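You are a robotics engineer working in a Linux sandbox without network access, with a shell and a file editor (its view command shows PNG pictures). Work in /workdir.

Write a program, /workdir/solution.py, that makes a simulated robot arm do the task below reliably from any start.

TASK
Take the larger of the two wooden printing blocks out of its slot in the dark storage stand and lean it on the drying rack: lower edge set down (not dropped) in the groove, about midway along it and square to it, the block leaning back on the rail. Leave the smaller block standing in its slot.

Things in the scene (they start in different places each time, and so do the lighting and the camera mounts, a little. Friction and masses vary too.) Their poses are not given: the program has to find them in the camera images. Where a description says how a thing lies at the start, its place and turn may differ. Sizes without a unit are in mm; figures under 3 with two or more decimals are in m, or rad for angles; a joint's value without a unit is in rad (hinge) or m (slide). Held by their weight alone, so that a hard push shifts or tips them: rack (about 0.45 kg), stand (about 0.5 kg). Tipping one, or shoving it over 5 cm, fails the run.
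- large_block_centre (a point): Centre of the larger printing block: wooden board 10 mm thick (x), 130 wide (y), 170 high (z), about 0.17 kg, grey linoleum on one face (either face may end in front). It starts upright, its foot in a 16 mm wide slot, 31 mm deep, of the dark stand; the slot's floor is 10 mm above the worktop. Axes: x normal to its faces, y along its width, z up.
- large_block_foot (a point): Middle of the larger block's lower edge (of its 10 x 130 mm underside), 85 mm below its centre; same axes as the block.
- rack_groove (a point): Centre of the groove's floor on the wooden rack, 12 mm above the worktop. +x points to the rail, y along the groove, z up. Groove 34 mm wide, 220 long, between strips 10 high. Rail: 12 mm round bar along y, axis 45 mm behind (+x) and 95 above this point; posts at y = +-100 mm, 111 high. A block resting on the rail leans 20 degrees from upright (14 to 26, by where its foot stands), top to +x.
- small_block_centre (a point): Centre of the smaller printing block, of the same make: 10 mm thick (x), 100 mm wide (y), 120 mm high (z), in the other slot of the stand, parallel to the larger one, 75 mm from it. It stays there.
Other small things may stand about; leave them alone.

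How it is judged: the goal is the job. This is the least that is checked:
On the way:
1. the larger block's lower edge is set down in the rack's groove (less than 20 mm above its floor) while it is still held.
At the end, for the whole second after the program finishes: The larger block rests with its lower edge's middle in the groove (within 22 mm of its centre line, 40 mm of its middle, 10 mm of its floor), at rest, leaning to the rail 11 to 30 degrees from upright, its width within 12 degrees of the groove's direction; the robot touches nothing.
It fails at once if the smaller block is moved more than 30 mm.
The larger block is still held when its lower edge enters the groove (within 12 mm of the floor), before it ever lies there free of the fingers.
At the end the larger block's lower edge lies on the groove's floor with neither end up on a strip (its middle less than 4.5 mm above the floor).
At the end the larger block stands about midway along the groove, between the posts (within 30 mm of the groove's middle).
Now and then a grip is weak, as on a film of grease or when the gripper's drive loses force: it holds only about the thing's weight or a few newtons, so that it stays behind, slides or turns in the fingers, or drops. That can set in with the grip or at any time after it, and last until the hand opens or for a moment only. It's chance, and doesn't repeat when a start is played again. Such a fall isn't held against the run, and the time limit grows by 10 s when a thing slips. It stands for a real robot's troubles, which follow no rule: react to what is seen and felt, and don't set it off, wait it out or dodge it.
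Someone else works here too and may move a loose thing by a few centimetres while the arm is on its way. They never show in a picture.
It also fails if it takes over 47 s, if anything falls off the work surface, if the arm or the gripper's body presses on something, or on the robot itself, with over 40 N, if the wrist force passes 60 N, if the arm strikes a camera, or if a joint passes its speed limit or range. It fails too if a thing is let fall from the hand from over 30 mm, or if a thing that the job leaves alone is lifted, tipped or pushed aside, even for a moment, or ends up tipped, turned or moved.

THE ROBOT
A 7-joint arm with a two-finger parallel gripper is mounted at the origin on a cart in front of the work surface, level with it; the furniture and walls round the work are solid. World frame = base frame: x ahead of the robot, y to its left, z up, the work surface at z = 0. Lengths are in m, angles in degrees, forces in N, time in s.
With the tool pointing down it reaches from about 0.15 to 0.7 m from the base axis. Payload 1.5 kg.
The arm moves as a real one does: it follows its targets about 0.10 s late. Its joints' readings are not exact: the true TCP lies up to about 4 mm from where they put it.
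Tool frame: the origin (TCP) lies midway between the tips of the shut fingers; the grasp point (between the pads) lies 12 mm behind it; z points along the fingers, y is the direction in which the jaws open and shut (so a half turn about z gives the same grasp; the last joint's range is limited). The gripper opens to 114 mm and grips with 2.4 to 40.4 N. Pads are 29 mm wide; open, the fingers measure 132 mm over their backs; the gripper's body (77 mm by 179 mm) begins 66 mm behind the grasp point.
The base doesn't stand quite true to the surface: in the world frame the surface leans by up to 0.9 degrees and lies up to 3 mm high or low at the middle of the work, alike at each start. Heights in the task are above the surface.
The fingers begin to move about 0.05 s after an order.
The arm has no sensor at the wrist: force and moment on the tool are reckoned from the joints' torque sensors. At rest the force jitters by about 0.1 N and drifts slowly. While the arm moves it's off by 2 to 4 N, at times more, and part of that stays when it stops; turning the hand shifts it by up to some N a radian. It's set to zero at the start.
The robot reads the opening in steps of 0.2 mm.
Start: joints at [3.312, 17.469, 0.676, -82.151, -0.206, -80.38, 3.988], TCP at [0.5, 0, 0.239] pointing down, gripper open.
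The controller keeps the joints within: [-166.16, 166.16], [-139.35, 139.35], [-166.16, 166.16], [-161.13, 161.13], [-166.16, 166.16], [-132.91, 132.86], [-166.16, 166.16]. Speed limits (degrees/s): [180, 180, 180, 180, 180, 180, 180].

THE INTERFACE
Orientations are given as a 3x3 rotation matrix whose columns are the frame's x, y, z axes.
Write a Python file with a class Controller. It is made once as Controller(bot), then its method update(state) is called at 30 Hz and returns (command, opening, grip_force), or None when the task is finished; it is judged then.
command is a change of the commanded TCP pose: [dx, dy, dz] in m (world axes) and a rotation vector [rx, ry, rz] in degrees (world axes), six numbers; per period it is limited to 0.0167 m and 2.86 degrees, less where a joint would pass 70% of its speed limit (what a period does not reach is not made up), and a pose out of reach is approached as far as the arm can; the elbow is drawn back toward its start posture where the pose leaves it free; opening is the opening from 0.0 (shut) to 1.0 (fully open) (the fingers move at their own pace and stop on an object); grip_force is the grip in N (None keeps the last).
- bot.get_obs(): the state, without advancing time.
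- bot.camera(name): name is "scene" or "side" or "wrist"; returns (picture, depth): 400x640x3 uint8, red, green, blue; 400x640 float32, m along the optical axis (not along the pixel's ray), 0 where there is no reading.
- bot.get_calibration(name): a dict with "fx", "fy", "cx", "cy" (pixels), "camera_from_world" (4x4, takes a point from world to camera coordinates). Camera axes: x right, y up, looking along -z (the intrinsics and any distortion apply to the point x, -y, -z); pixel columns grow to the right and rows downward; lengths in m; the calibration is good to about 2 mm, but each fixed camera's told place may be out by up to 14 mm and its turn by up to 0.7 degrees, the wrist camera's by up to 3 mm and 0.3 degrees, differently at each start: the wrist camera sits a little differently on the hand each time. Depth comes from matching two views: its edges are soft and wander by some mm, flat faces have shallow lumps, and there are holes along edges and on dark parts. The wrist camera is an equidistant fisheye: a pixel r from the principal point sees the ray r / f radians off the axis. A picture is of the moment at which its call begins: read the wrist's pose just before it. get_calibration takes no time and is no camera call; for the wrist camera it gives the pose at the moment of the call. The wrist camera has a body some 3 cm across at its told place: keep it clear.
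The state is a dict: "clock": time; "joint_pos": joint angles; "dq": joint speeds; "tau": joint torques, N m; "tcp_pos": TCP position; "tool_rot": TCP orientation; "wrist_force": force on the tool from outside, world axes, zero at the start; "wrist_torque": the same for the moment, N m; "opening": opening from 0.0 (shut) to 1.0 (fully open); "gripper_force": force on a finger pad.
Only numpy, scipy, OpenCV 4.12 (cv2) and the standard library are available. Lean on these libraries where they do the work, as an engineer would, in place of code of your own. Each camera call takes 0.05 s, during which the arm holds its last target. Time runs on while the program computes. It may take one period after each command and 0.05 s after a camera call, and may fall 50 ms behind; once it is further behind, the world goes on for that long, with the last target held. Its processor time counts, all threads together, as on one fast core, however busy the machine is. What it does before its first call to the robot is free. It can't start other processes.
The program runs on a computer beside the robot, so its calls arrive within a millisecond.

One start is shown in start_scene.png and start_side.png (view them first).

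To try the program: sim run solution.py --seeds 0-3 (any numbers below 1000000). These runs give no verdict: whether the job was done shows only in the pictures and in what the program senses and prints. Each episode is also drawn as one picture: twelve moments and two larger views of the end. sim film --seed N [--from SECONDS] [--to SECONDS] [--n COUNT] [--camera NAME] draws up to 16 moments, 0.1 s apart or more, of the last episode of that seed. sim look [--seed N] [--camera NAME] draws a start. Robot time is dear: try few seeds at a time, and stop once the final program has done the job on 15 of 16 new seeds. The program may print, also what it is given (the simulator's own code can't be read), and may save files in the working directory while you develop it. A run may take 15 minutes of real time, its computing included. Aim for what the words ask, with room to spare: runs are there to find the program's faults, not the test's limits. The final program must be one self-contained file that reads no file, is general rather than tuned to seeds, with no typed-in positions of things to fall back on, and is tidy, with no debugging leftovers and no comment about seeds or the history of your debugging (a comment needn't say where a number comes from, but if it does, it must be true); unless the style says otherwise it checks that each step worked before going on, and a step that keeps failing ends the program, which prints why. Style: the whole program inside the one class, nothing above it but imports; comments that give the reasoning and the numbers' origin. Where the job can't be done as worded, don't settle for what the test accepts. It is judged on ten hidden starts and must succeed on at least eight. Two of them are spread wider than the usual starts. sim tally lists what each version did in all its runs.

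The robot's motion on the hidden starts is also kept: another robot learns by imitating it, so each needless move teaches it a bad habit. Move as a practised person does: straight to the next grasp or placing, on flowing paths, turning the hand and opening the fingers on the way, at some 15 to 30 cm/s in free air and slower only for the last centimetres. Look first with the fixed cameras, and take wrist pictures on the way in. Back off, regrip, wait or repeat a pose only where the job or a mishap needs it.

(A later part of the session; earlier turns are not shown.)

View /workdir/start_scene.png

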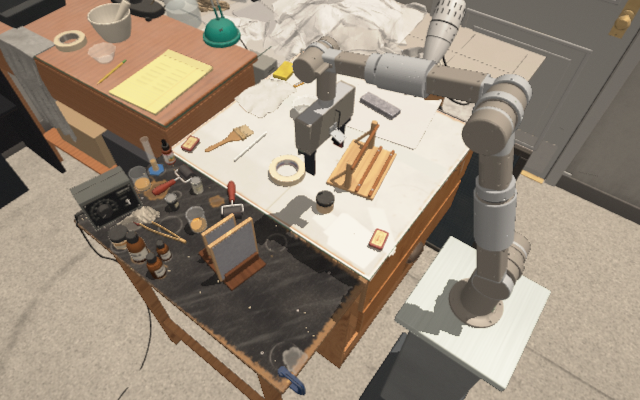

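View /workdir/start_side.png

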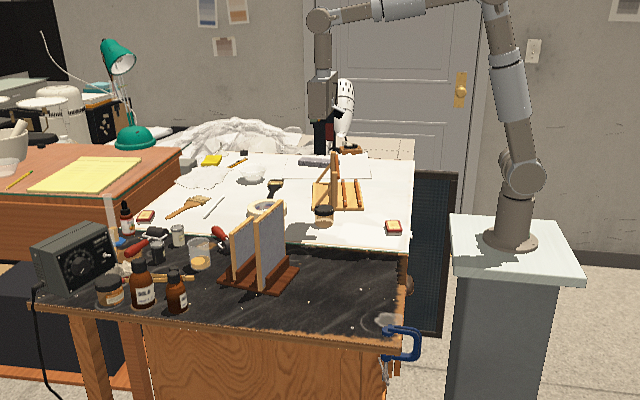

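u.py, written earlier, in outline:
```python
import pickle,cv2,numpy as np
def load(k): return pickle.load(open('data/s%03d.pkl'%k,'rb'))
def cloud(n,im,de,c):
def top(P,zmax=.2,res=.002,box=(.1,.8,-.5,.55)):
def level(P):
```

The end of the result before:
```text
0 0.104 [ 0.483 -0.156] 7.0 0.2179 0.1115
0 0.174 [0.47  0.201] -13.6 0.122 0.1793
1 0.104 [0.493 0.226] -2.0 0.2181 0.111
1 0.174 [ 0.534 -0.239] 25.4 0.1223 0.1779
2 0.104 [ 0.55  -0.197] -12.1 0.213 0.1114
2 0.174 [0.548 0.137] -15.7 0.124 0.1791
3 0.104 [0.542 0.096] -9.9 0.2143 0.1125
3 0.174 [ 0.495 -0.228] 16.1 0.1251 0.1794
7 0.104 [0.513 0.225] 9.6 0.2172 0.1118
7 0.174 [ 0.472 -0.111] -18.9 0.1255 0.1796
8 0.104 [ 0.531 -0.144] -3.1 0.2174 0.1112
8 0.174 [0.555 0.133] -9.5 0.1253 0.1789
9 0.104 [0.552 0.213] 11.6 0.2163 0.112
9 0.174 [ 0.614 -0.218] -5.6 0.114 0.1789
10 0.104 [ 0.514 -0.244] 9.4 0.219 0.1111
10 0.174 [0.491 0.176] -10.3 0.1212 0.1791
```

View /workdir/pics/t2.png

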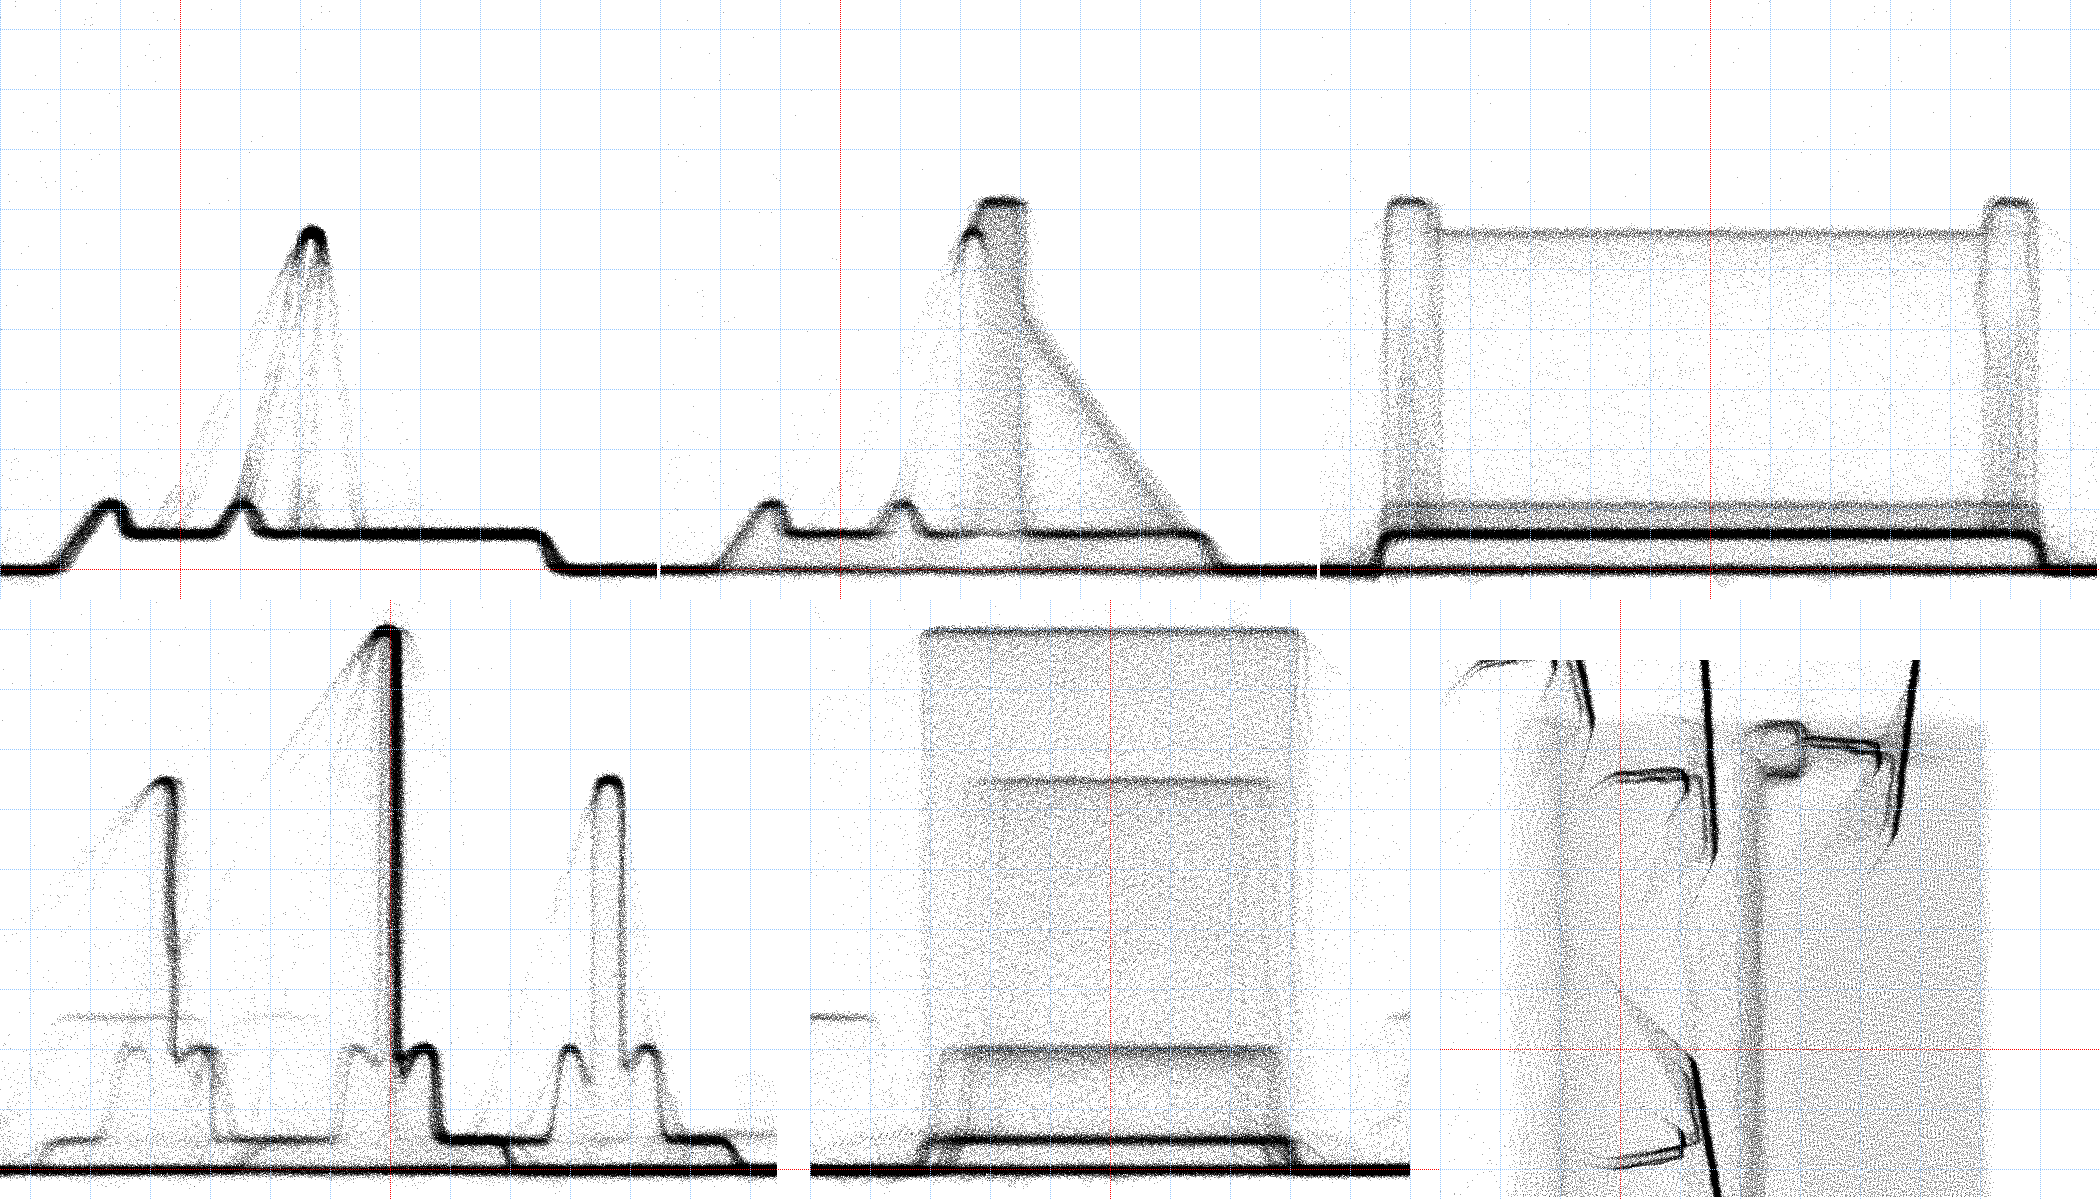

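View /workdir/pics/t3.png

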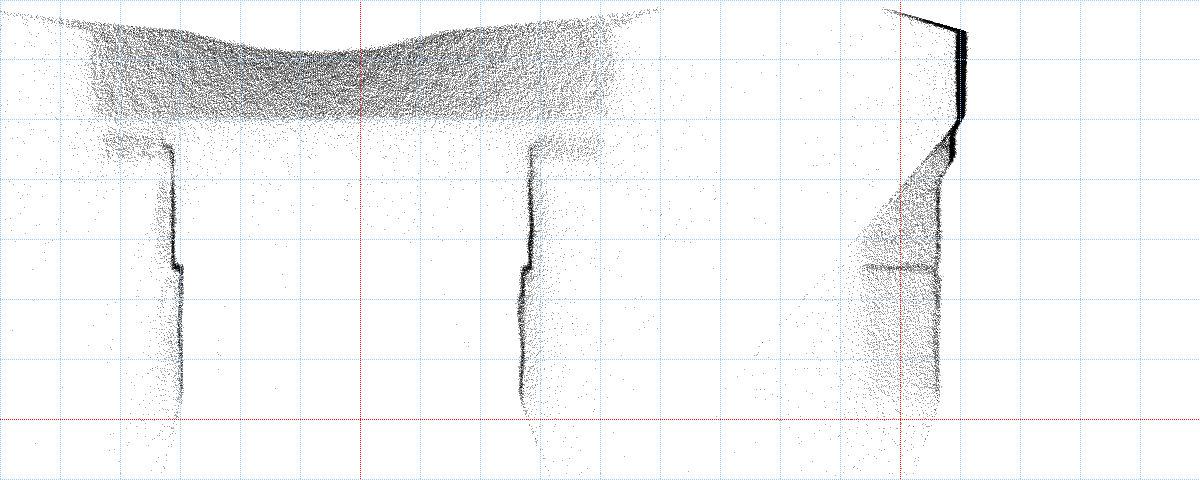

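```bash
cd /workdir; cat > solution.py <<'E'
import cv2
import numpy as np
from scipy import ndimage
from scipy.optimize import least_squares
from scipy.spatial.transform import Rotation


class Controller:
    """Moves the larger printing block from its stand to the drying rack."""

    WIDTH, HEIGHT, THICK = 0.130, 0.170, 0.010
    FLOOR = 0.012
    RAIL_X, RAIL_Z, RAIL_R = 0.045, 0.107, 0.006
    STROKE = 0.114
    PERIOD, EXPOSURE, LAG = 1 / 30, 0.05, 0.10
    MAX_STEP, MAX_TURN = 0.0166, np.radians(2.85)
    BITE = 0.050
    GRIP = 30.0
    CARRY_Z = 0.150
    CELL = 0.005
    UP = np.array([0.0, 0.0, 1.0])

    class Failure(Exception):
        pass

    def __init__(self, bot):
        self.bot = bot
        self.rays = {}
        self.rack_field = self.model_rack()
        self.table_rot, self.table_pos = np.eye(3), np.zeros(3)
        self.camera_shift = np.zeros(3)
        self.gap, self.force = self.STROKE, self.GRIP
        self.vel, self.spin = np.zeros(3), np.zeros(3)
        self.tick = 0
        self.job = self.run()

    def update(self, state):
        self.state = state
        try:
            return next(self.job)
        except StopIteration:
            return None
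        except self.Failure as why:
            print("Stopped:", why)
            return None

    def note(self, *a):
        pass

    # ---------------------------------------------------------------- geometry

    @staticmethod
    def turn(rotvec):
        return Rotation.from_rotvec(rotvec).as_matrix()

    @staticmethod
    def rotvec(matrix):
        return Rotation.from_matrix(matrix).as_rotvec()

    @classmethod
    def frame(cls, yaw, lean=0.0):
        return cls.turn([0, 0, yaw]) @ cls.turn([0, lean, 0])

    @staticmethod
    def ramp(x, low, high):
        return float(np.clip((x - low) / (high - low), 0, 1))

    @staticmethod
    def cap(vector, limit):
        return vector * min(1.0, limit / (np.linalg.norm(vector) + 1e-12))

    @staticmethod
    def thin(points, size):
        key = np.floor(points / size).astype(np.int64) @ np.array([1 << 24, 1 << 12, 1])
        return points[np.unique(key, return_index=True)[1]]

    def tool_pose(self):
        return ((self.state["tcp_pos"] - self.table_pos) @ self.table_rot,
                self.table_rot.T @ self.state["tool_rot"])

    def jaw_gap(self):
        return self.state["opening"] * self.STROKE

    # -------------------------------------------------------------- perception

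    def cloud(self, name):
        self.state = self.bot.get_obs()
        cal = self.bot.get_calibration(name)
        depth = self.bot.camera(name)[1]
        if name not in self.rays:
            v, u = np.mgrid[0:depth.shape[0]:2, 0:depth.shape[1]:2]
            x, y = (u - cal["cx"]) / cal["fx"], (v - cal["cy"]) / cal["fy"]
            if name == "wrist":
                r = np.hypot(x, y) + 1e-9
                x, y = x * np.tan(r) / r, y * np.tan(r) / r
            self.rays[name] = np.stack([x, -y, -np.ones_like(x)], -1)
        box = np.ones((3, 3), np.uint8)
        spread = cv2.dilate(depth, box) - cv2.erode(np.where(depth > 0, depth, np.float32(9)), box)
        good = ((depth > 0) & (spread < 18 * depth / cal["fx"]))[::2, ::2]
        pose = np.linalg.inv(cal["camera_from_world"])
        points = (self.rays[name][good] * depth[::2, ::2][good][:, None]) @ (self.table_rot.T @ pose[:3, :3]).T
        eye = (pose[:3, 3] - self.table_pos) @ self.table_rot
        if name == "wrist":
            eye = eye + self.tool_pose()[1] @ self.camera_shift
            self.eye = eye
        points += eye
        return points[(points[:, 0] > 0.12) & (np.hypot(points[:, 0], points[:, 1]) < 0.8) & (points[:, 2] > -0.05)]

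    @staticmethod
    def fit_table(points):
        low = points[np.abs(points[:, 2]) < 0.04][::5]
        design = np.c_[low[:, :2], np.ones(len(low))]
        plane = np.array([0, 0, np.median(low[:, 2])])
        for tolerance in (0.012, 0.006, 0.004, 0.003):
            near = np.abs(low[:, 2] - design @ plane) < tolerance
            plane = np.linalg.lstsq(design[near], low[near, 2], rcond=None)[0]
        return Rotation.from_rotvec([plane[1], -plane[0], 0]).as_matrix(), np.array([0, 0, plane[2]])

    def wrist_view(self):
        points = self.cloud("wrist")
        pos, rot = self.tool_pose()
        local = (points - pos) @ rot
        fingers = ((np.abs(local[:, 0]) < 0.021) & (local[:, 2] < 0.012)
                   & (np.abs(np.abs(local[:, 1]) - self.jaw_gap() / 2 - 0.008) < 0.018))
        keep = ~fingers & (local[:, 2] > -0.068)
        return points[keep], local[keep]

    def calibrate_wrist(self, points):
        pos, rot = self.tool_pose()
        local = (points - pos) @ rot
        pads = local[(np.abs(local[:, 0]) < 0.008) & (np.abs(local[:, 2] + 0.025) < 0.015)
                     & (np.abs(np.abs(local[:, 1]) - self.jaw_gap() / 2) < 0.008), 1]
        if min((pads > 0).sum(), (pads < 0).sum()) > 10:
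            self.camera_shift[1] = -(np.median(pads[pads > 0]) + np.median(pads[pads < 0])) / 2

    def model_rack(self):
        self.field_low, self.field_step = np.array([-0.05, -0.134, -0.01]), 0.002
        x, y, z = np.meshgrid(*[low + self.field_step * np.arange(n)
                                for low, n in zip(self.field_low, (100, 135, 75))], indexing="ij")
        y = np.abs(y)
        solid = z <= 0.0001
        solid |= (x > -0.0275) & (x < 0.1235) & (y < 0.1105) & (z < 0.0125)
        solid |= (np.abs(np.abs(x) - 0.022) < 0.005) & (y < 0.1105) & (z < 0.0225)
        solid |= (np.hypot(x - self.RAIL_X, z - self.RAIL_Z) < self.RAIL_R) & (y < 0.1105)
        solid |= (np.abs(x - 0.055) < 0.008) & (np.abs(y - 0.1) < 0.009) & (z < 0.123)
        solid |= (np.abs(0.8 * (x - 0.055) + 0.6 * (z - 0.085)) < 0.005) & (np.abs(y - 0.1) < 0.005) & (x > 0.055)
        outside, inside = ndimage.distance_transform_edt(~solid), ndimage.distance_transform_edt(solid)
        return ndimage.gaussian_filter((outside - np.maximum(inside - 1, 0)) * self.field_step, 0.6)

    def rack_distance(self, points, pose):
        local = (points - pose[:3]) @ self.frame(pose[3])
        return ndimage.map_coordinates(self.rack_field, ((local - self.field_low) / self.field_step).T,
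                                       order=1, mode="nearest")

    def find_rack(self, points, guess=None):
        if guess is None:
            centre, half, yaws = np.zeros(2), np.array([0.8, 0.8]), np.radians(np.arange(0, 360, 8))
        else:
            centre, half = guess[:2], np.array([0.25, 0.25])
            yaws = guess[3] + np.radians(np.arange(-24, 25, 6))
        low = np.maximum(centre - half, [0.1, -0.8])
        points = points[np.all((points[:, :2] > low) & (points[:, :2] < centre + half), 1)]
        shape = np.ceil((centre + half - low) / self.CELL).astype(int) + 1
        i, j = ((points[:, :2] - low) / self.CELL).astype(int).T
        z = points[:, 2]
        base, rail = np.zeros(shape, np.float32), np.zeros(shape, np.float32)
        for layer, chosen, value in ((base, z < 0.006, -1), (base, (z > 0.007) & (z < 0.027), 1),
                                     (rail, (z > 0.085) & (z < 0.12), 1), (rail, z > 0.127, -1)):
            layer[i[chosen], j[chosen]] = value
        if min(shape) < 64:
            return None, 0
        a, b = np.mgrid[-31:32, -31:32] * self.CELL
        best = (-np.inf,)
        for yaw in yaws:
            x = a * np.cos(yaw) + b * np.sin(yaw) + 0.048
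            y = np.abs(b * np.cos(yaw) - a * np.sin(yaw))
            margin = np.maximum(np.abs(x - 0.048) - 0.075, y - 0.11)
            score = cv2.matchTemplate(base, np.float32(np.where(margin < 0, 1, -1.0 * (margin < 0.012))), cv2.TM_CCORR)
            score += 8 * cv2.matchTemplate(rail, np.float32((np.abs(x - self.RAIL_X) < 0.009) & (y < 0.11)), cv2.TM_CCORR)
            if score.max() > best[0]:
                best = (score.max(), yaw, np.unravel_index(score.argmax(), score.shape))
        score, yaw, cell = best
        if score < 300:
            return None, 0
        start = np.r_[low + (np.array(cell) + 31.5) * self.CELL - 0.048 * self.frame(yaw)[:2, 0], 0, yaw]
        local = (points - start[:3]) @ self.frame(yaw)
        near = self.thin(points[(np.abs(local[:, 0] - 0.048) < 0.09) & (np.abs(local[:, 1]) < 0.125)
                                & (z < 0.13)], self.CELL)
        near = near[(near[:, 2] > 0.016) | (np.arange(len(near)) % 2 == 0)]
        pose = least_squares(lambda p: self.rack_distance(near, p), start, loss="cauchy", f_scale=0.002,
                             x_scale=[1, 1, 1, 10], max_nfev=12, xtol=1e-4).x
        fits = near[np.abs(self.rack_distance(near, pose)) < 0.003]
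        on_rail = ((fits - pose[:3]) @ self.frame(pose[3]))[fits[:, 2] > 0.098, 1]
        return pose, len(np.unique(np.floor(on_rail / self.CELL))) * self.CELL

    def largest_cluster(self, points, size):
        if len(points) == 0:
            return points
        cells = ((points - points.min(0)) / size).astype(int)
        grid = np.zeros(cells.max(0) + 1, bool)
        grid[tuple(cells.T)] = True
        labels = ndimage.label(grid, np.ones((3, 3, 3)))[0][tuple(cells.T)]
        return points[labels == np.bincount(labels).argmax()]

    def find_block(self, points, guess):
        """Top edge's middle, yaw and lean of the standing block, from a wrist view."""
        top, yaw, lean = guess
        points = points[(np.hypot(*(points[:, :2] - top[:2]).T) < 0.17) & (points[:, 2] > 0.05)]
        upper = self.largest_cluster(points[(points[:, 2] > 0.145) & (points[:, 2] < 0.225)], 0.006)
        if len(upper) < 40:
            return None
        height = np.percentile(upper[:, 2], 90)
        edge = upper[upper[:, 2] > height - 0.003]
        along = np.linalg.eigh(np.cov(edge[:, :2].T))[1][:, 1]
        along *= np.sign(along @ self.frame(yaw)[:2, 1])
        yaw = np.arctan2(-along[0], along[1])
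        axes = self.frame(yaw)
        (x0, y0, _), (x1, y1, _) = np.percentile(edge @ axes, [1, 99], axis=0)
        if y1 - y0 < 0.06 or y1 - y0 > self.WIDTH + 0.012 or x1 - x0 > 0.02 or height < 0.16:
            return None
        if y1 - y0 > 0.115:
            middle = (y0 + y1) / 2
        else:
            middle = np.clip(top @ axes[:, 1], y1 - 0.062, y0 + 0.062)
        top = axes @ [(x0 + x1) / 2, middle, np.median(edge[:, 2])]
        local = self.thin((points - top) @ axes, 0.004)
        face = local[(np.abs(local[:, 1]) < 0.058) & (local[:, 2] < -0.03) & (np.abs(local[:, 0]) < 0.07)]
        leans = np.radians(np.arange(-32, 32.1, 0.5))
        normals = np.stack([np.cos(leans), 0 * leans, -np.sin(leans)])
        side = np.sign((self.eye - top) @ axes @ normals)
        votes = np.exp(-((face @ normals - side * self.THICK / 2) / 0.002) ** 2).sum(0)
        if votes.max() > 60:
            lean = leans[votes.argmax()]
        self.note("block", top, np.degrees([yaw, lean]), y1 - y0, x1 - x0, votes.max())
        return top, yaw, lean

    def measure_hold(self, local):
        """Where the block sits in the hand, from its top edge."""
        slab = local[(np.abs(local[:, 1]) < 0.004) & (local[:, 0] > 0.021) & (local[:, 0] < 0.11) & (local[:, 2] < 0.03)]
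        if len(slab) < 25:
            return None
        slab = slab[:, ::2]
        inner = slab[slab[:, 0] < np.percentile(slab[:, 0], 75)]
        line = np.array([0, np.median(inner[:, 1])])
        for tolerance in (0.012, 0.004, 0.002):
            near = np.abs(np.polyval(line, inner[:, 0]) - inner[:, 1]) < tolerance
            if near.sum() < 12:
                return None
            line = np.polyfit(*inner[near].T, 1)
        end = slab[np.abs(np.polyval(line, slab[:, 0]) - slab[:, 1]) < 0.003, 0].max() + 0.001
        roll = np.arctan(line[0])
        axes = self.turn([0, -roll, 0])
        foot = np.array([end, 0, np.polyval(line, end)]) + axes @ [-self.WIDTH / 2, 0, self.HEIGHT]
        self.note("hold", end, np.polyval(line, 0), np.degrees(roll), foot, len(slab))
        return foot, roll

    def survey(self):
        fixed = []
        for name in ("scene", "side"):
            points = self.cloud(name)
            rot, pos = self.fit_table(points)
            fixed.append((points - pos) @ rot)
        points = self.cloud("wrist")
        self.calibrate_wrist(points)
        self.table_rot, self.table_pos = self.fit_table(points)
        wrist = self.wrist_view()[0]
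        self.rack, seen = self.find_rack(wrist)
        self.note("rack wrist", self.rack, seen)
        if seen < 0.15:
            self.rack, seen = max([(self.rack, seen)] + [self.find_rack(p) for p in fixed], key=lambda r: r[1])
        if seen < 0.05:
            raise self.Failure("the rack is not to be seen")
        both = self.thin(np.vstack(fixed + [wrist]), 0.004)
        tall = self.largest_cluster(both[(both[:, 2] > 0.138) & (both[:, 2] < 0.19) & (np.hypot(*both[:, :2].T) < 0.72)], 0.012)
        if len(tall) < 5:
            raise self.Failure("the larger block is not to be seen")
        top = np.r_[tall[:, :2].mean(0), 0.18]
        near = both[(np.hypot(*(both - top)[:, :2].T) < 0.06) & (both[:, 2] > 0.06) & (both[:, 2] < 0.19)]
        along = np.linalg.eigh(np.cov(near[:, :2].T))[1][:, 1]
        guess = top, np.arctan(-along[0] / along[1]), 0.0
        self.note("guess", guess, len(tall))
        self.block = self.find_block(wrist, guess) or guess

    # ------------------------------------------------------------------ motion

    def picture_due(self, ahead=0):
        return (self.tick + ahead) % 6 == 0

    def command(self, goal, goal_rot, point=np.zeros(3), speed=0.28, vertical=0.26, turning=1.25, filming=False):
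        dt = self.PERIOD
        if filming and (self.picture_due() or self.picture_due(1)):
            dt += self.EXPOSURE / 2
        self.tick += 1

        def pace(error, top_speed, braking):
            size = np.linalg.norm(error)
            return error / (size + 1e-12) * min(top_speed, np.sqrt(2 * braking * size + (0.1 * braking) ** 2) - 0.1 * braking)

        error = goal - self.pos - self.rot @ point
        wanted = self.cap(np.r_[pace(error[:2], speed, 0.6), pace(error[2:], vertical, 0.6)], 0.28)
        self.vel += self.cap(wanted - self.vel, 1.0 * dt)
        self.spin += self.cap(pace(self.rotvec(goal_rot @ self.rot.T), turning, 4.0) - self.spin, 6.0 * dt)
        twist = self.cap(self.spin * dt, self.MAX_TURN)
        rot = self.turn(twist) @ self.rot
        step = self.cap(self.vel * dt - (rot - self.rot) @ point, self.MAX_STEP)
        self.pos, self.rot = self.pos + step, rot
        return (np.r_[self.table_rot @ step, np.degrees(self.table_rot @ twist)], self.gap / self.STROKE, self.force)

    def hold_still(self):
        self.vel, self.spin = np.zeros(3), np.zeros(3)
        return self.command(self.pos, self.rot)

    def grip_axes(self, yaw, lean):
        return self.frame(yaw, lean) @ np.array([[0, self.hand, 0], [self.hand, 0, 0], [0, 0, -1.0]])

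    def choose_hand(self):
        top, yaw, lean = self.block
        if np.cos(yaw - self.rack[3]) < 0:
            yaw, lean = yaw + np.pi, -lean
        self.block = top, yaw, lean

        def wrap(a):
            return (a + np.pi) % (2 * np.pi) - np.pi

        def cost(hand):
            first = wrap(yaw + hand * np.pi / 2)
            last = first + wrap(self.rack[3] - yaw)
            worst = max(abs(first - np.arctan2(top[1], top[0])), abs(last - np.arctan2(self.rack[1], self.rack[0])))
            return abs(first) + 10 * max(0, worst - np.radians(140))
        self.hand = min((1, -1), key=cost)

    # -------------------------------------------------------------------- steps

    def reach(self):
        self.gap = 0.06
        while True:
            if self.picture_due():
                self.block = self.find_block(self.wrist_view()[0], self.block) or self.block
            top, yaw, lean = self.block
            rot = self.grip_axes(yaw, lean)
            off = (self.pos - top) @ rot
            angle = np.linalg.norm(self.rotvec(rot @ self.rot.T))
            miss = np.hypot(off[1], 0.6 * off[0]) + 0.05 * angle
            rise = np.interp(miss, [0.012, 0.025, 0.08], [-self.BITE, 0.015, 0.055])
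            if np.linalg.norm(off - [0, 0, self.BITE]) < 0.002 and angle < 0.01:
                return
            if off[2] > 0.005 and miss < 0.005:
                self.gap = 0.03
            speed = np.clip(np.hypot(*off[:2]) / (angle / 1.1 + 1e-3) * 1.2, 0.12, 0.28)
            yield self.command(top - rise * rot[:, 2], rot, speed=speed, vertical=0.2, filming=True)

    def grasp(self):
        self.gap = 0.0
        while self.state["gripper_force"] < 0.7 * self.GRIP:
            yield self.hold_still()
        self.hold = self.measure_hold(self.wrist_view()[1])

    def carry(self):
        start, start_rot = self.pos + self.rot @ self.hold[0], self.rot
        clear = False
        self.tick = 1
        while True:
            if self.picture_due():
                points, local = self.wrist_view()
                self.hold = self.measure_hold(local) or self.hold
                own = (np.abs(local[:, 0]) < 0.09) & (np.abs(local[:, 1]) < 0.009) & (local[:, 2] < self.hold[0][2])
                rack, seen = self.find_rack(points[~own], self.rack)
                self.note("rack", rack, seen)
                if seen > 0.07:
                    self.rack = rack
            point, roll = self.hold
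            foot = self.pos + self.rot @ point
            rot = self.grip_axes(self.rack[3], np.radians(16)) @ self.turn([0, roll, 0])
            goal = self.rack[:3] + self.UP * (self.FLOOR + 0.008)
            off = (foot - goal) @ self.frame(self.rack[3])
            angle = np.linalg.norm(self.rotvec(rot @ self.rot.T))
            miss = np.hypot(off[0], 0.35 * off[1]) + 0.05 * angle
            if off[2] < 0.004 and miss < 0.004:
                return
            goal[2] = np.interp(miss, [0.005, 0.02, 0.05], [goal[2] - 0.003, 0.10, self.CARRY_Z])
            clear = clear or foot[2] > 0.135
            free = 1.0 if clear else self.ramp(foot[2], 0.05, 0.135) ** 2
            yield self.command(goal, rot, point, speed=0.28 * free, turning=0.6 * free, filming=True)

    def set_down(self):
        point, roll = self.hold
        rot = self.rot
        goal = self.rack[:3] + self.UP * (self.FLOOR - 0.006)
        forces = []
        while True:
            forces.append(self.state["wrist_force"][2])
            if len(forces) > 4 and forces[-1] - np.median(forces[-8:-2]) > 3:
                break
            if (self.pos + self.rot @ point)[2] < goal[2] + 0.001:
                break
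            yield self.command(goal, rot, point, vertical=0.025)
        self.note("touch", self.tool_pose()[0] + self.tool_pose()[1] @ point - self.rack[:3])
        self.vel[:] = 0
        goal = self.tool_pose()[0] + self.tool_pose()[1] @ point
        rot = self.grip_axes(self.rack[3], np.radians(19)) @ self.turn([0, roll, 0])
        while np.linalg.norm(self.rotvec(rot @ self.rot.T)) > 0.003:
            yield self.command(goal, rot, point, turning=0.2)

    def let_go(self):
        self.gap = 0.04
        while self.jaw_gap() < 0.028:
            yield self.hold_still()
        goal, rot = self.pos - self.rot[:, 2] * 0.09, self.rot
        while np.linalg.norm(goal - self.pos) > 0.003:
            yield self.command(goal, rot, speed=0.2 * np.hypot(*rot[:2, 2]), vertical=0.2)
        top = self.rack[:3] + self.frame(self.rack[3], np.radians(20)) @ [0, 0, 0.18]
        top, yaw, lean = self.find_block(self.wrist_view()[0], (top, self.rack[3], np.radians(20)))
        self.note("end", (top - self.rack[:3]) @ self.frame(self.rack[3]), np.degrees(yaw - self.rack[3]))

    def run(self):
        self.survey()
        self.pos, self.rot = self.tool_pose()
        self.choose_hand()
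        self.tick = 1
        for step in (self.reach, self.grasp, self.carry, self.set_down, self.let_go):
            self.note(step.__name__)
            yield from step()
E
cat > off.py <<'E'
from u import *
import time,sys
from solution import Controller
np.set_printoptions(precision=4,suppress=True)
class Bot:
    def __init__(s,d): s.d=d
    def get_obs(s): return s.d['st']
    def get_calibration(s,n): return s.d[n][2]
    def camera(s,n): return s.d[n][:2]
for k in range(12):
    b=Bot(load(k));c=Controller(b);c.note=lambda *a:print('  ',*a);c.state=b.d['st'];print(k)
    t=time.process_time();c.survey();print('   t',time.process_time()-t,c.camera_shift)
    t=time.process_time();P=c.wrist_view()[0];t1=time.process_time();c.find_rack(P,c.rack);print('   t',t1-t,time.process_time()-t1)
    for n in ('scene','side'):
        c.table_rot,c.table_pos=np.eye(3),np.zeros(3)
        P=c.cloud(n);R,p=c.fit_table(P);P=(P-p)@R;m=(P[:,2]>.138)&(P[:,2]<.19);print('   ',n,c.find_rack(P),m.sum(),len(c.largest_cluster(P[m],.012)))
E
OMP_NUM_THREADS=1 python3 off.py
```

```text
0
   rack wrist [ 0.4364 -0.16   -0.0001  0.1152] 0.215
   guess (array([0.4663, 0.2021, 0.18  ]), np.float64(-0.2158196725043791), 0.0) 635
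   block [0.4677 0.2018 0.1798] [-13.6219   1.    ] 0.11941518333603321 0.009335647529348678 496.43599341322255
   t 0.21475889300000017 [ 0.     -0.0002  0.    ]
   t 0.01627093699999982 0.05494512400000007
    scene (array([ 0.4172, -0.1586,  0.0012,  0.0862]), 0.03) 116 116
    side (array([ 0.4814,  0.1297,  0.0021, -0.0867]), 0.07) 86 86
1
   rack wrist [0.543  0.2183 0.0004 3.0381] 0.16
   guess (array([ 0.5315, -0.2358,  0.18  ]), np.float64(0.43681553704838494), 0.0) 388
   block [ 0.5316 -0.2423  0.1783] [25.6832  1.    ] 0.12053111966830016 0.009887461634589145 400.60343509035954
   t 0.262126077 [0.     0.0029 0.    ]
   t 0.016990148000000094 0.07184845200000023
    scene (array([0.5461, 0.2232, 0.0024, 3.0671]), 0.03) 4 2
    side (array([0.5437, 0.2093, 0.0039, 3.058 ]), 0.05) 15 15
2
   rack wrist [ 0.595  -0.2103  0.0004  2.886 ] 0.21
   guess (array([0.5484, 0.1417, 0.18  ]), np.float64(-0.2733987339140176), 0.0) 560
   block [0.5472 0.1368 0.1794] [-15.8445   0.5   ] 0.1222758717804742 0.008936500853440832 353.6764737515333
   t 0.2714900809999996 [0.     0.0001 0.    ]
   t 0.015304186999999914 0.07092047200000007
    scene (array([ 0.595 , -0.189 ,  0.0021,  2.9231]), 0.01) 110 110
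    side (None, 0) 68 68
3
   rack wrist [0.5886 0.0837 0.0009 2.8999] 0.21
   guess (array([ 0.4943, -0.2219,  0.18  ]), np.float64(0.2957848590454195), 0.0) 407
   block [ 0.493  -0.2267  0.1801] [16.1527  1.    ] 0.12035772898045616 0.008497960944789107 447.14178043487243
   t 0.2540438940000005 [0.     0.0002 0.    ]
   t 0.01433531699999957 0.07774304500000007
    scene (array([0.5973, 0.0801, 0.0024, 2.92  ]), 0.025) 20 20
    side (array([0.5929, 0.0853, 0.0029, 2.9899]), 0.045) 0 0
4
   rack wrist [ 0.433  -0.1404 -0.      6.1249] 0.215
   guess (array([0.5623, 0.1554, 0.18  ]), np.float64(-0.5265140926622486), 0.0) 622
   block [0.5627 0.1567 0.1797] [-29.7489   1.    ] 0.12045325886724106 0.008975590038159398 447.15570759634227
   t 0.2299201420000001 [0.     0.0006 0.    ]
   t 0.016987187999999875 0.043489038999999785
    scene (array([ 0.4172, -0.1358,  0.0014, -0.12  ]), 0.025) 114 114
    side (None, 0) 118 118
5
   rack wrist [0.4823 0.2303 0.0005 6.0623] 0.215
   guess (array([ 0.3519, -0.2283,  0.18  ]), np.float64(0.014519446649314847), 0.0) 37
   t 0.2223916699999995 [ 0.     -0.0002  0.    ]
   t 0.015282286999999783 0.04986802300000015
    scene (array([0.5738, 0.2013, 0.0032, 2.885 ]), 0.03) 39 37
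    side (array([0.5797, 0.2029, 0.0004, 2.8644]), 0.035) 0 0
6
   rack wrist [ 0.5288 -0.1256  0.      3.152 ] 0.185
   guess (array([0.61  , 0.2786, 0.18  ]), np.float64(-0.3209854059178495), 0.0) 453
   block [0.6087 0.2794 0.179 ] [-17.6952   0.5   ] 0.11991486872639445 0.008178626865069039 85.59902633317914
   t 0.2522165120000004 [ 0.     -0.0001  0.    ]
   t 0.015330526999999705 0.07239712199999992
    scene (array([ 0.5423, -0.1271,  0.0051,  3.0946]), 0.02) 122 121
    side (None, 0) 158 154
7
   rack wrist [0.4674 0.2156 0.0003 0.1714] 0.22
   guess (array([ 0.4699, -0.105 ,  0.18  ]), np.float64(-0.3584609009977586), 0.0) 384
   block [ 0.4732 -0.1105  0.1796] [-21.2044   2.    ] 0.062309978460684104 0.008378724891578149 188.42145647614177
   t 0.20948796199999897 [0.     0.0014 0.    ]
   t 0.013992476000000309 0.04980086299999975
    scene (array([0.5461, 0.2293, 0.0031, 3.258 ]), 0.035) 91 91
    side (array([0.5695, 0.231 , 0.0043, 3.2221]), 0.035) 53 53
8
   rack wrist [ 0.5785 -0.1445  0.0002  3.1511] 0.22
   guess (array([0.5567, 0.1283, 0.18  ]), np.float64(-0.16231950604735862), 0.0) 458
   block [0.5543 0.1309 0.1792] [-9.4358  1.    ] 0.12291481879524083 0.008370356382934485 134.70665877053003
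   t 0.2501568910000014 [0.     0.0018 0.    ]
   t 0.016343926999999425 0.0862072180000002
    scene (array([ 0.596 , -0.1614,  0.0036,  3.0717]), 0.04) 108 108
    side (array([0.5643, 0.0674, 0.0049, 6.1697]), 0.06) 79 77
9
   rack wrist [0.5955 0.2242 0.0009 3.3608] 0.22
   guess (array([ 0.6166, -0.2002,  0.18  ]), np.float64(-0.14645516034109507), 0.0) 307
   block [ 0.6158 -0.2129  0.1792] [-7.5348 -0.5   ] 0.11861300613871538 0.008687340791316278 175.27862337878804
   t 0.2268859110000001 [ 0.     -0.0006  0.    ]
   t 0.01182542399999953 0.04011645900000005
    scene (array([0.5955, 0.2277, 0.0029, 3.3539]), 0.035) 0 0
    side (array([0.6092, 0.2251, 0.0044, 3.2774]), 0.03) 31 30
10
   rack wrist [ 0.5646 -0.2389  0.0003  3.3037] 0.21
   guess (array([0.4897, 0.1746, 0.18  ]), np.float64(-0.16447396985138343), 0.0) 590
   block [0.4895 0.1726 0.1795] [-10.4138   1.5   ] 0.11988158120700712 0.007974269514042176 436.4324601365282
   t 0.21481257599999992 [0.     0.0027 0.    ]
   t 0.01398359599999921 0.06325678800000034
    scene (array([ 0.5556, -0.2314,  0.0015,  3.3613]), 0.01) 107 107
    side (None, 0) 70 70
11
   rack wrist [ 0.3664 -0.2151 -0.0002  6.0997] 0.15
   guess (array([0.5831, 0.2248, 0.18  ]), np.float64(-0.381421088295499), 0.0) 589
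   block [0.5799 0.223  0.1804] [-19.6501   0.5   ] 0.11685244850930093 0.008995662310768093 285.38434470363694
   t 0.23122880300000048 [ 0.     -0.0002  0.    ]
   t 0.016351097000001147 0.043796879999998595
    scene (array([ 0.3591, -0.2169,  0.0032,  6.0971]), 0.02) 141 140
    side (array([ 0.5318,  0.204 ,  0.0042, -0.2476]), 0.07) 129 128
```

```bash
cd /workdir; python3 - <<'E'
import re
s=open('solution.py').read()
a=s.index('    def find_rack(');b=s.index('    def largest_cluster')
s=s[:a]+'''    def search_rack(self, points, yaws):
        """Coarse pose of the rack (or its half turn) by template matching in a top view."""
        if len(points) < 200:
            return None
        low = points[:, :2].min(0) - 0.16
        i, j = ((points[:, :2] - low) / self.CELL).astype(int).T
        z = points[:, 2]
        base, rail = np.zeros((2, i.max() + 32, j.max() + 32), np.float32)
        for layer, chosen, value in ((base, z < 0.006, -1), (base, (z > 0.007) & (z < 0.027), 1),
                                     (rail, (z > 0.07) & (z < 0.12), 1), (rail, z > 0.127, -1)):
            layer[i[chosen], j[chosen]] = value
        a, b = np.mgrid[-26:27, -26:27] * self.CELL
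        best = (0, 0, None)
        for yaw in yaws:
            x = np.abs(a * np.cos(yaw) + b * np.sin(yaw))
            y = np.abs(b * np.cos(yaw) - a * np.sin(yaw))
            margin = np.maximum(x - 0.075, y - 0.11)
            score = cv2.matchTemplate(base, np.float32(np.where(margin < 0, 1, -1.0 * (margin < 0.012))), cv2.TM_CCORR)
            score += 4 * cv2.matchTemplate(rail, np.float32((x < 0.011) & (y < 0.11)), cv2.TM_CCORR)
            if score.max() > best[0]:
                best = (score.max(), yaw, np.unravel_index(score.argmax(), score.shape))
        score, yaw, cell = best
        self.note("search", score)
        if score < 300:
            return None
        return np.r_[low + (np.array(cell) + 26.5) * self.CELL - 0.048 * self.frame(yaw)[:2, 0], 0, yaw]

    def fit_rack(self, points, start):
        """Refined pose, the share of raised points it explains, and the length of rail seen."""
        local = (points - start[:3]) @ self.frame(start[3])
        near = self.thin(points[(np.abs(local[:, 0] - 0.048) < 0.09) & (np.abs(local[:, 1]) < 0.125)
                                & (local[:, 2] < 0.13)], self.CELL)
        near = near[(near[:, 2] > start[2] + 0.016) | (np.arange(len(near)) % 3 == 0)]
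        if len(near) < 150:
            return start, 0, 0
        pose = least_squares(lambda p: self.rack_distance(near, p), start, loss="cauchy", f_scale=0.002,
                             x_scale=[1, 1, 1, 10], max_nfev=8, xtol=1e-4).x
        local = (near - pose[:3]) @ self.frame(pose[3])
        fits = np.abs(self.rack_distance(near, pose)) < 0.003
        on_rail = local[fits & (local[:, 2] > 0.098), 1]
        raised = local[:, 2] > 0.017
        return pose, fits[raised].sum() / max(raised.sum(), 1), len(np.unique(on_rail // self.CELL)) * self.CELL

    def find_rack(self, points, yaws):
        pose = self.search_rack(points, yaws)
        if pose is None:
            return None, 0, 0
        flipped = pose + np.r_[0.096 * self.frame(pose[3])[:, 0], np.pi]
        fits = [self.fit_rack(points, p) for p in (pose, flipped)]
        self.note("flips", fits)
        return max(fits, key=lambda fit: fit[1])

    def track_rack(self, points):
        points = points[np.hypot(*(points[:, :2] - self.rack[:2] - 0.048 * self.frame(self.rack[3])[:2, 0]).T) < 0.2]
        pose, share, rail = self.fit_rack(points, self.rack)
        if share < 0.7:
            pose, share, rail = self.find_rack(points, self.rack[3] + np.radians(np.arange(-16, 17, 8)))
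        self.note("rack", pose, share, rail)
        if share > 0.6 and rail > 0.06:
            self.rack = pose

'''+s[b:]
s=s.replace('''        self.rack, seen = self.find_rack(wrist)
        self.note("rack wrist", self.rack, seen)
        if seen < 0.15:
            self.rack, seen = max([(self.rack, seen)] + [self.find_rack(p) for p in fixed], key=lambda r: r[1])
        if seen < 0.05:
            raise self.Failure("the rack is not to be seen")
''','''        for view in [wrist] + fixed:
            self.rack, share, rail = self.find_rack(view, np.radians(np.arange(-88, 90, 8)))
            if share > 0.3:
                break
        else:
            raise self.Failure("the rack is not to be seen")
''')
s=s.replace('''                rack, seen = self.find_rack(points[~own], self.rack)
                self.note("rack", rack, seen)
                if seen > 0.07:
                    self.rack = rack
''','''                self.track_rack(points[~own])
''')
s=s.replace("(points[:, 2] < 0.225)], 0.006)","(points[:, 2] < 0.225)], 0.01)")
s=s.replace("self.rays[name] = np.stack([x, -y, -np.ones_like(x)], -1)","self.rays[name] = np.stack([x, -y, -np.ones_like(x)], -1).reshape(-1, 3)")
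s=s.replace("good = ((depth > 0) & (spread < 18 * depth / cal[\"fx\"]))[::2, ::2]","good = np.flatnonzero(((depth > 0) & (spread < 18 * depth / cal[\"fx\"]))[::2, ::2])")
s=s.replace("(self.rays[name][good] * depth[::2, ::2][good][:, None])","(self.rays[name].take(good, 0) * depth[::2, ::2].take(good)[:, None])")
open('solution.py','w').write(s)
s=open('off.py').read()
s=s.replace("c.find_rack(P,c.rack)","c.track_rack(P)").replace("c.find_rack(P)","c.find_rack(P,np.radians(np.arange(-88,90,8)))[1]").replace("np.set_printoptions(","np.set_printoptions(legacy='1.25',")
open('off.py','w').write(s)
E
OMP_NUM_THREADS=1 python3 off.py | sed -E 's/([0-9]\.[0-9]{3})[0-9]+/\1/g; s/array//g'
```

```text
0
   search 1483.0
   flips [(([ 0.436, -0.16  , -0.    ,  0.115]), 0.871, 0.215), (([ 0.532, -0.145 ,  0.000,  3.333]), 0.239, 0.165)]
   guess (([0.466, 0.202, 0.18  ]), -0.215, 0.0) 635
   block [0.467 0.201 0.179] [-13.621   1.    ] 0.119 0.009 496.435
   t 0.160 [ 0.     -0.000  0.    ]
   rack [ 0.436 -0.16   -0.      0.115] 0.871 0.215
   t 0.011 0.011
   search 539.0
   flips [(([ 0.417, -0.159,  0.001 ,  0.084]), 0.421, 0.035), (([ 0.514, -0.149,  0.003,  3.233]), 0.173, 0.02)]
    scene 0.421 116 116
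   search 245.0
    side 0 86 86
1
   search 1509.000
   flips [(([ 0.446,  0.224,  0.000, -0.033 ]), 0.886, 0.22), (([0.544, 0.222, 0.000, 3.130]), 0.239, 0.21)]
   guess (([ 0.531, -0.235,  0.18  ]), 0.436, 0.0) 388
   block [ 0.531 -0.242  0.178] [25.683  1.    ] 0.120 0.009 400.603
   t 0.192 [0.     0.002 0.    ]
   rack [ 0.446  0.224  0.000 -0.033] 0.885 0.22
   t 0.013 0.015
   search 796.999
   flips [(([ 0.448,  0.228 ,  0.002, -0.049 ]), 0.441, 0.025), (([0.546, 0.223, 0.003, 3.066]), 0.331, 0.025)]
    scene 0.441 4 2
   search 631.999
   flips [(([ 0.443,  0.216,  0.002 , -0.078]), 0.562, 0.055), (([0.541, 0.207, 0.004, 3.028]), 0.245, 0.04)]
    side 0.562 15 15
2
   search 1531.0
   flips [(([ 0.505, -0.188, -0.000, -0.217]), 0.913, 0.22), (([ 0.596 , -0.210,  0.000,  2.869]), 0.245, 0.21)]
   guess (([0.548, 0.141, 0.18  ]), -0.273, 0.0) 560
   block [0.547 0.136 0.179] [-15.844   0.5   ] 0.122 0.008 353.676
   t 0.169 [0.     0.000 0.    ]
   rack [ 0.505 -0.188 -0.000 -0.217 ] 0.915 0.22
   t 0.008 0.017
   search 434.999
   flips [(([ 0.494, -0.175,  0.001 , -0.169]), 0.387, 0.02), (([ 0.593, -0.182,  0.002,  3.062]), 0.179, 0.01)]
    scene 0.387 110 110
   search 205.0
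    side 0 68 68
3
   search 1576.0
   flips [(([ 0.496,  0.102,  0.000, -0.165]), 0.880, 0.225), (([0.588, 0.083, 0.001 , 2.910]), 0.311, 0.21)]
   guess (([ 0.494, -0.221,  0.18  ]), 0.295, 0.0) 407
   block [ 0.493  -0.226  0.180] [16.152  1.    ] 0.120 0.008 447.141
   t 0.189 [0.     0.000 0.    ]
   rack [ 0.496  0.102  0.000 -0.166 ] 0.879 0.225
   t 0.012 0.013
   search 672.0
   flips [(([ 0.497 ,  0.099,  0.001, -0.158]), 0.453, 0.035), (([0.592, 0.086 , 0.003, 2.984]), 0.254, 0.025)]
    scene 0.453 20 20
   search 509.0
   flips [(([ 0.490,  0.101 ,  0.002 , -0.164]), 0.387, 0.02), (([0.593, 0.085, 0.004, 2.986]), 0.348, 0.045)]
    side 0.387 0 0
4
   search 1495.0
   flips [(([ 0.433 , -0.140, -0.    , -0.158]), 0.851, 0.215), (([ 0.529, -0.152,  0.000,  3.050]), 0.266, 0.165)]
   guess (([0.562, 0.155, 0.18  ]), -0.526, 0.0) 622
   block [0.562 0.156 0.179] [-29.748   1.    ] 0.120 0.008 447.155
   t 0.206 [0.     0.000 0.    ]
   rack [ 0.432 -0.140  0.     -0.158] 0.85 0.215
   t 0.013 0.017
   search 462.999
   flips [(([ 0.412, -0.138,  0.002, -0.073]), 0.258, 0.02), (([ 0.510, -0.144,  0.003,  3.073]), 0.167, 0.005)]
    scene 0.258 114 114
   search 257.999
    side 0 118 118
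5
   search 1501.000
   flips [(([ 0.482,  0.230,  0.000, -0.220]), 0.881, 0.215), (([0.574, 0.205, 0.001 , 2.815]), 0.296, 0.155)]
   guess (([ 0.351, -0.228,  0.18  ]), 0.014, 0.0) 37
   t 0.182 [ 0.     -0.000  0.    ]
   rack [ 0.482  0.230  0.000 -0.221 ] 0.882 0.215
   t 0.012 0.018
   search 737.0
   flips [(([ 0.483,  0.223,  0.001, -0.208]), 0.5, 0.025), (([0.574, 0.201, 0.004, 2.895]), 0.212, 0.03)]
    scene 0.5 39 37
   search 610.0
   flips [(([ 0.476 ,  0.230, -0.001, -0.240]), 0.565, 0.03), (([0.564, 0.203, 0.001 , 2.797]), 0.216, 0.015)]
    side 0.565 0 0
6
   search 1466.0
   flips [(([ 0.435, -0.122, -0.000, -0.076]), 0.875, 0.215), (([ 0.530, -0.131 ,  0.000,  3.050]), 0.229, 0.2)]
   guess (([0.61  , 0.278, 0.18  ]), -0.320, 0.0) 453
   block [0.608 0.279 0.179 ] [-17.695   0.5   ] 0.119 0.008 85.599
   t 0.212 [ 0.     -0.000  0.    ]
   rack [ 0.435  -0.122 -0.000 -0.076] 0.880 0.215
   t 0.014 0.017
   search 466.0
   flips [(([ 0.443, -0.124,  0.005 , -0.028]), 0.34, 0.01), (([ 0.538, -0.127,  0.005,  3.160]), 0.136, 0.005)]
    scene 0.34 122 121
   search 259.000
    side 0 158 154
7
   search 1571.000
   flips [(([0.467, 0.215, 0.000, 0.171]), 0.888, 0.22), (([0.564 , 0.231 , 0.001, 3.284]), 0.226, 0.22)]
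   guess (([ 0.469, -0.105 ,  0.18  ]), -0.358, 0.0) 384
   block [ 0.473 -0.110  0.179] [-21.204   2.    ] 0.062 0.008 188.421
   t 0.191 [0.     0.001 0.    ]
   rack [0.467 0.215 0.000 0.172] 0.889 0.22
   t 0.008 0.019
   search 775.0
   flips [(([0.452, 0.216, 0.002, 0.153]), 0.466, 0.035), (([0.546, 0.229, 0.004, 3.264]), 0.285, 0.035)]
    scene 0.466 91 91
   search 655.0
   flips [(([0.472, 0.218, 0.003, 0.166]), 0.543, 0.035), (([0.570, 0.231, 0.005, 3.234]), 0.341, 0.03)]
    side 0.543 53 53
8
   search 1545.0
   flips [(([ 0.484, -0.141, -0.000, -0.067]), 0.899, 0.22), (([ 0.578, -0.149,  0.000,  3.072]), 0.221, 0.215)]
   guess (([0.556, 0.128, 0.18  ]), -0.162, 0.0) 458
   block [0.554 0.130 0.179] [-9.435  1.    ] 0.122 0.008 134.706
   t 0.225 [0.     0.001 0.    ]
   rack [ 0.484 -0.141 -0.000 -0.067] 0.899 0.22
   t 0.014 0.019
   search 440.0
   flips [(([ 0.495, -0.156,  0.002, -0.025]), 0.331, 0.025), (([ 0.594, -0.159,  0.004,  3.114]), 0.261, 0.035)]
    scene 0.331 108 108
   search 280.0
    side 0 79 77
9
   search 1632.000
   flips [(([0.508 , 0.204, 0.000, 0.215 ]), 0.898, 0.225), (([0.598, 0.221, 0.001, 3.312]), 0.248, 0.22)]
   guess (([ 0.616, -0.200,  0.18  ]), -0.146, 0.0) 307
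   block [ 0.615 -0.212  0.179] [-7.534 -0.5   ] 0.118 0.008 175.278
   t 0.171 [ 0.     -0.000  0.    ]
   rack [0.508  0.204 0.000 0.215] 0.905 0.225
   t 0.016 0.023
   search 686.0
   flips [(([0.501, 0.207, 0.001, 0.201]), 0.439, 0.035), (([0.596, 0.226 , 0.004 , 3.305]), 0.216, 0.02)]
    scene 0.439 0 0
   search 678.0
   flips [(([0.512, 0.207 , 0.003, 0.209]), 0.523, 0.035), (([0.609 , 0.225, 0.005, 3.281]), 0.256, 0.035)]
    side 0.523 31 30
10
   search 1507.0
   flips [(([ 0.468, -0.254, -0.000,  0.174]), 0.888, 0.22), (([ 0.564, -0.242,  0.000,  3.234]), 0.266, 0.16)]
   guess (([0.489, 0.174, 0.18  ]), -0.164, 0.0) 590
   block [0.489 0.172 0.179] [-10.413   1.5   ] 0.119 0.007 436.432
   t 0.183 [0.     0.002 0.    ]
   rack [ 0.468 -0.254 -0.000  0.175] 0.891 0.225
   t 0.012 0.019
   search 419.999
   flips [(([ 0.463 , -0.247,  0.000,  0.140]), 0.319, 0.01), (([ 0.562, -0.231,  0.003,  3.304]), 0.227, 0.01)]
    scene 0.319 107 107
   search 184.000
    side 0 70 70
11
   search 1227.0
   flips [(([ 0.366, -0.215 , -0.000, -0.184]), 0.900, 0.15), (([ 0.463, -0.231,  0.000,  2.992]), 0.2, 0.1)]
   guess (([0.583, 0.224, 0.18  ]), -0.381, 0.0) 589
   block [0.579 0.223  0.180] [-19.650   0.5   ] 0.116 0.008 285.384
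   t 0.187 [ 0.     -0.000  0.    ]
   rack [ 0.366 -0.215  -0.000 -0.184] 0.902 0.15
   t 0.014 0.014
   search 517.999
   flips [(([ 0.358, -0.216,  0.004, -0.189 ]), 0.355, 0.01), (([ 0.455, -0.234,  0.006,  2.961]), 0.218, 0.015)]
    scene 0.355 141 140
   search 255.999
    side 0 129 128
```

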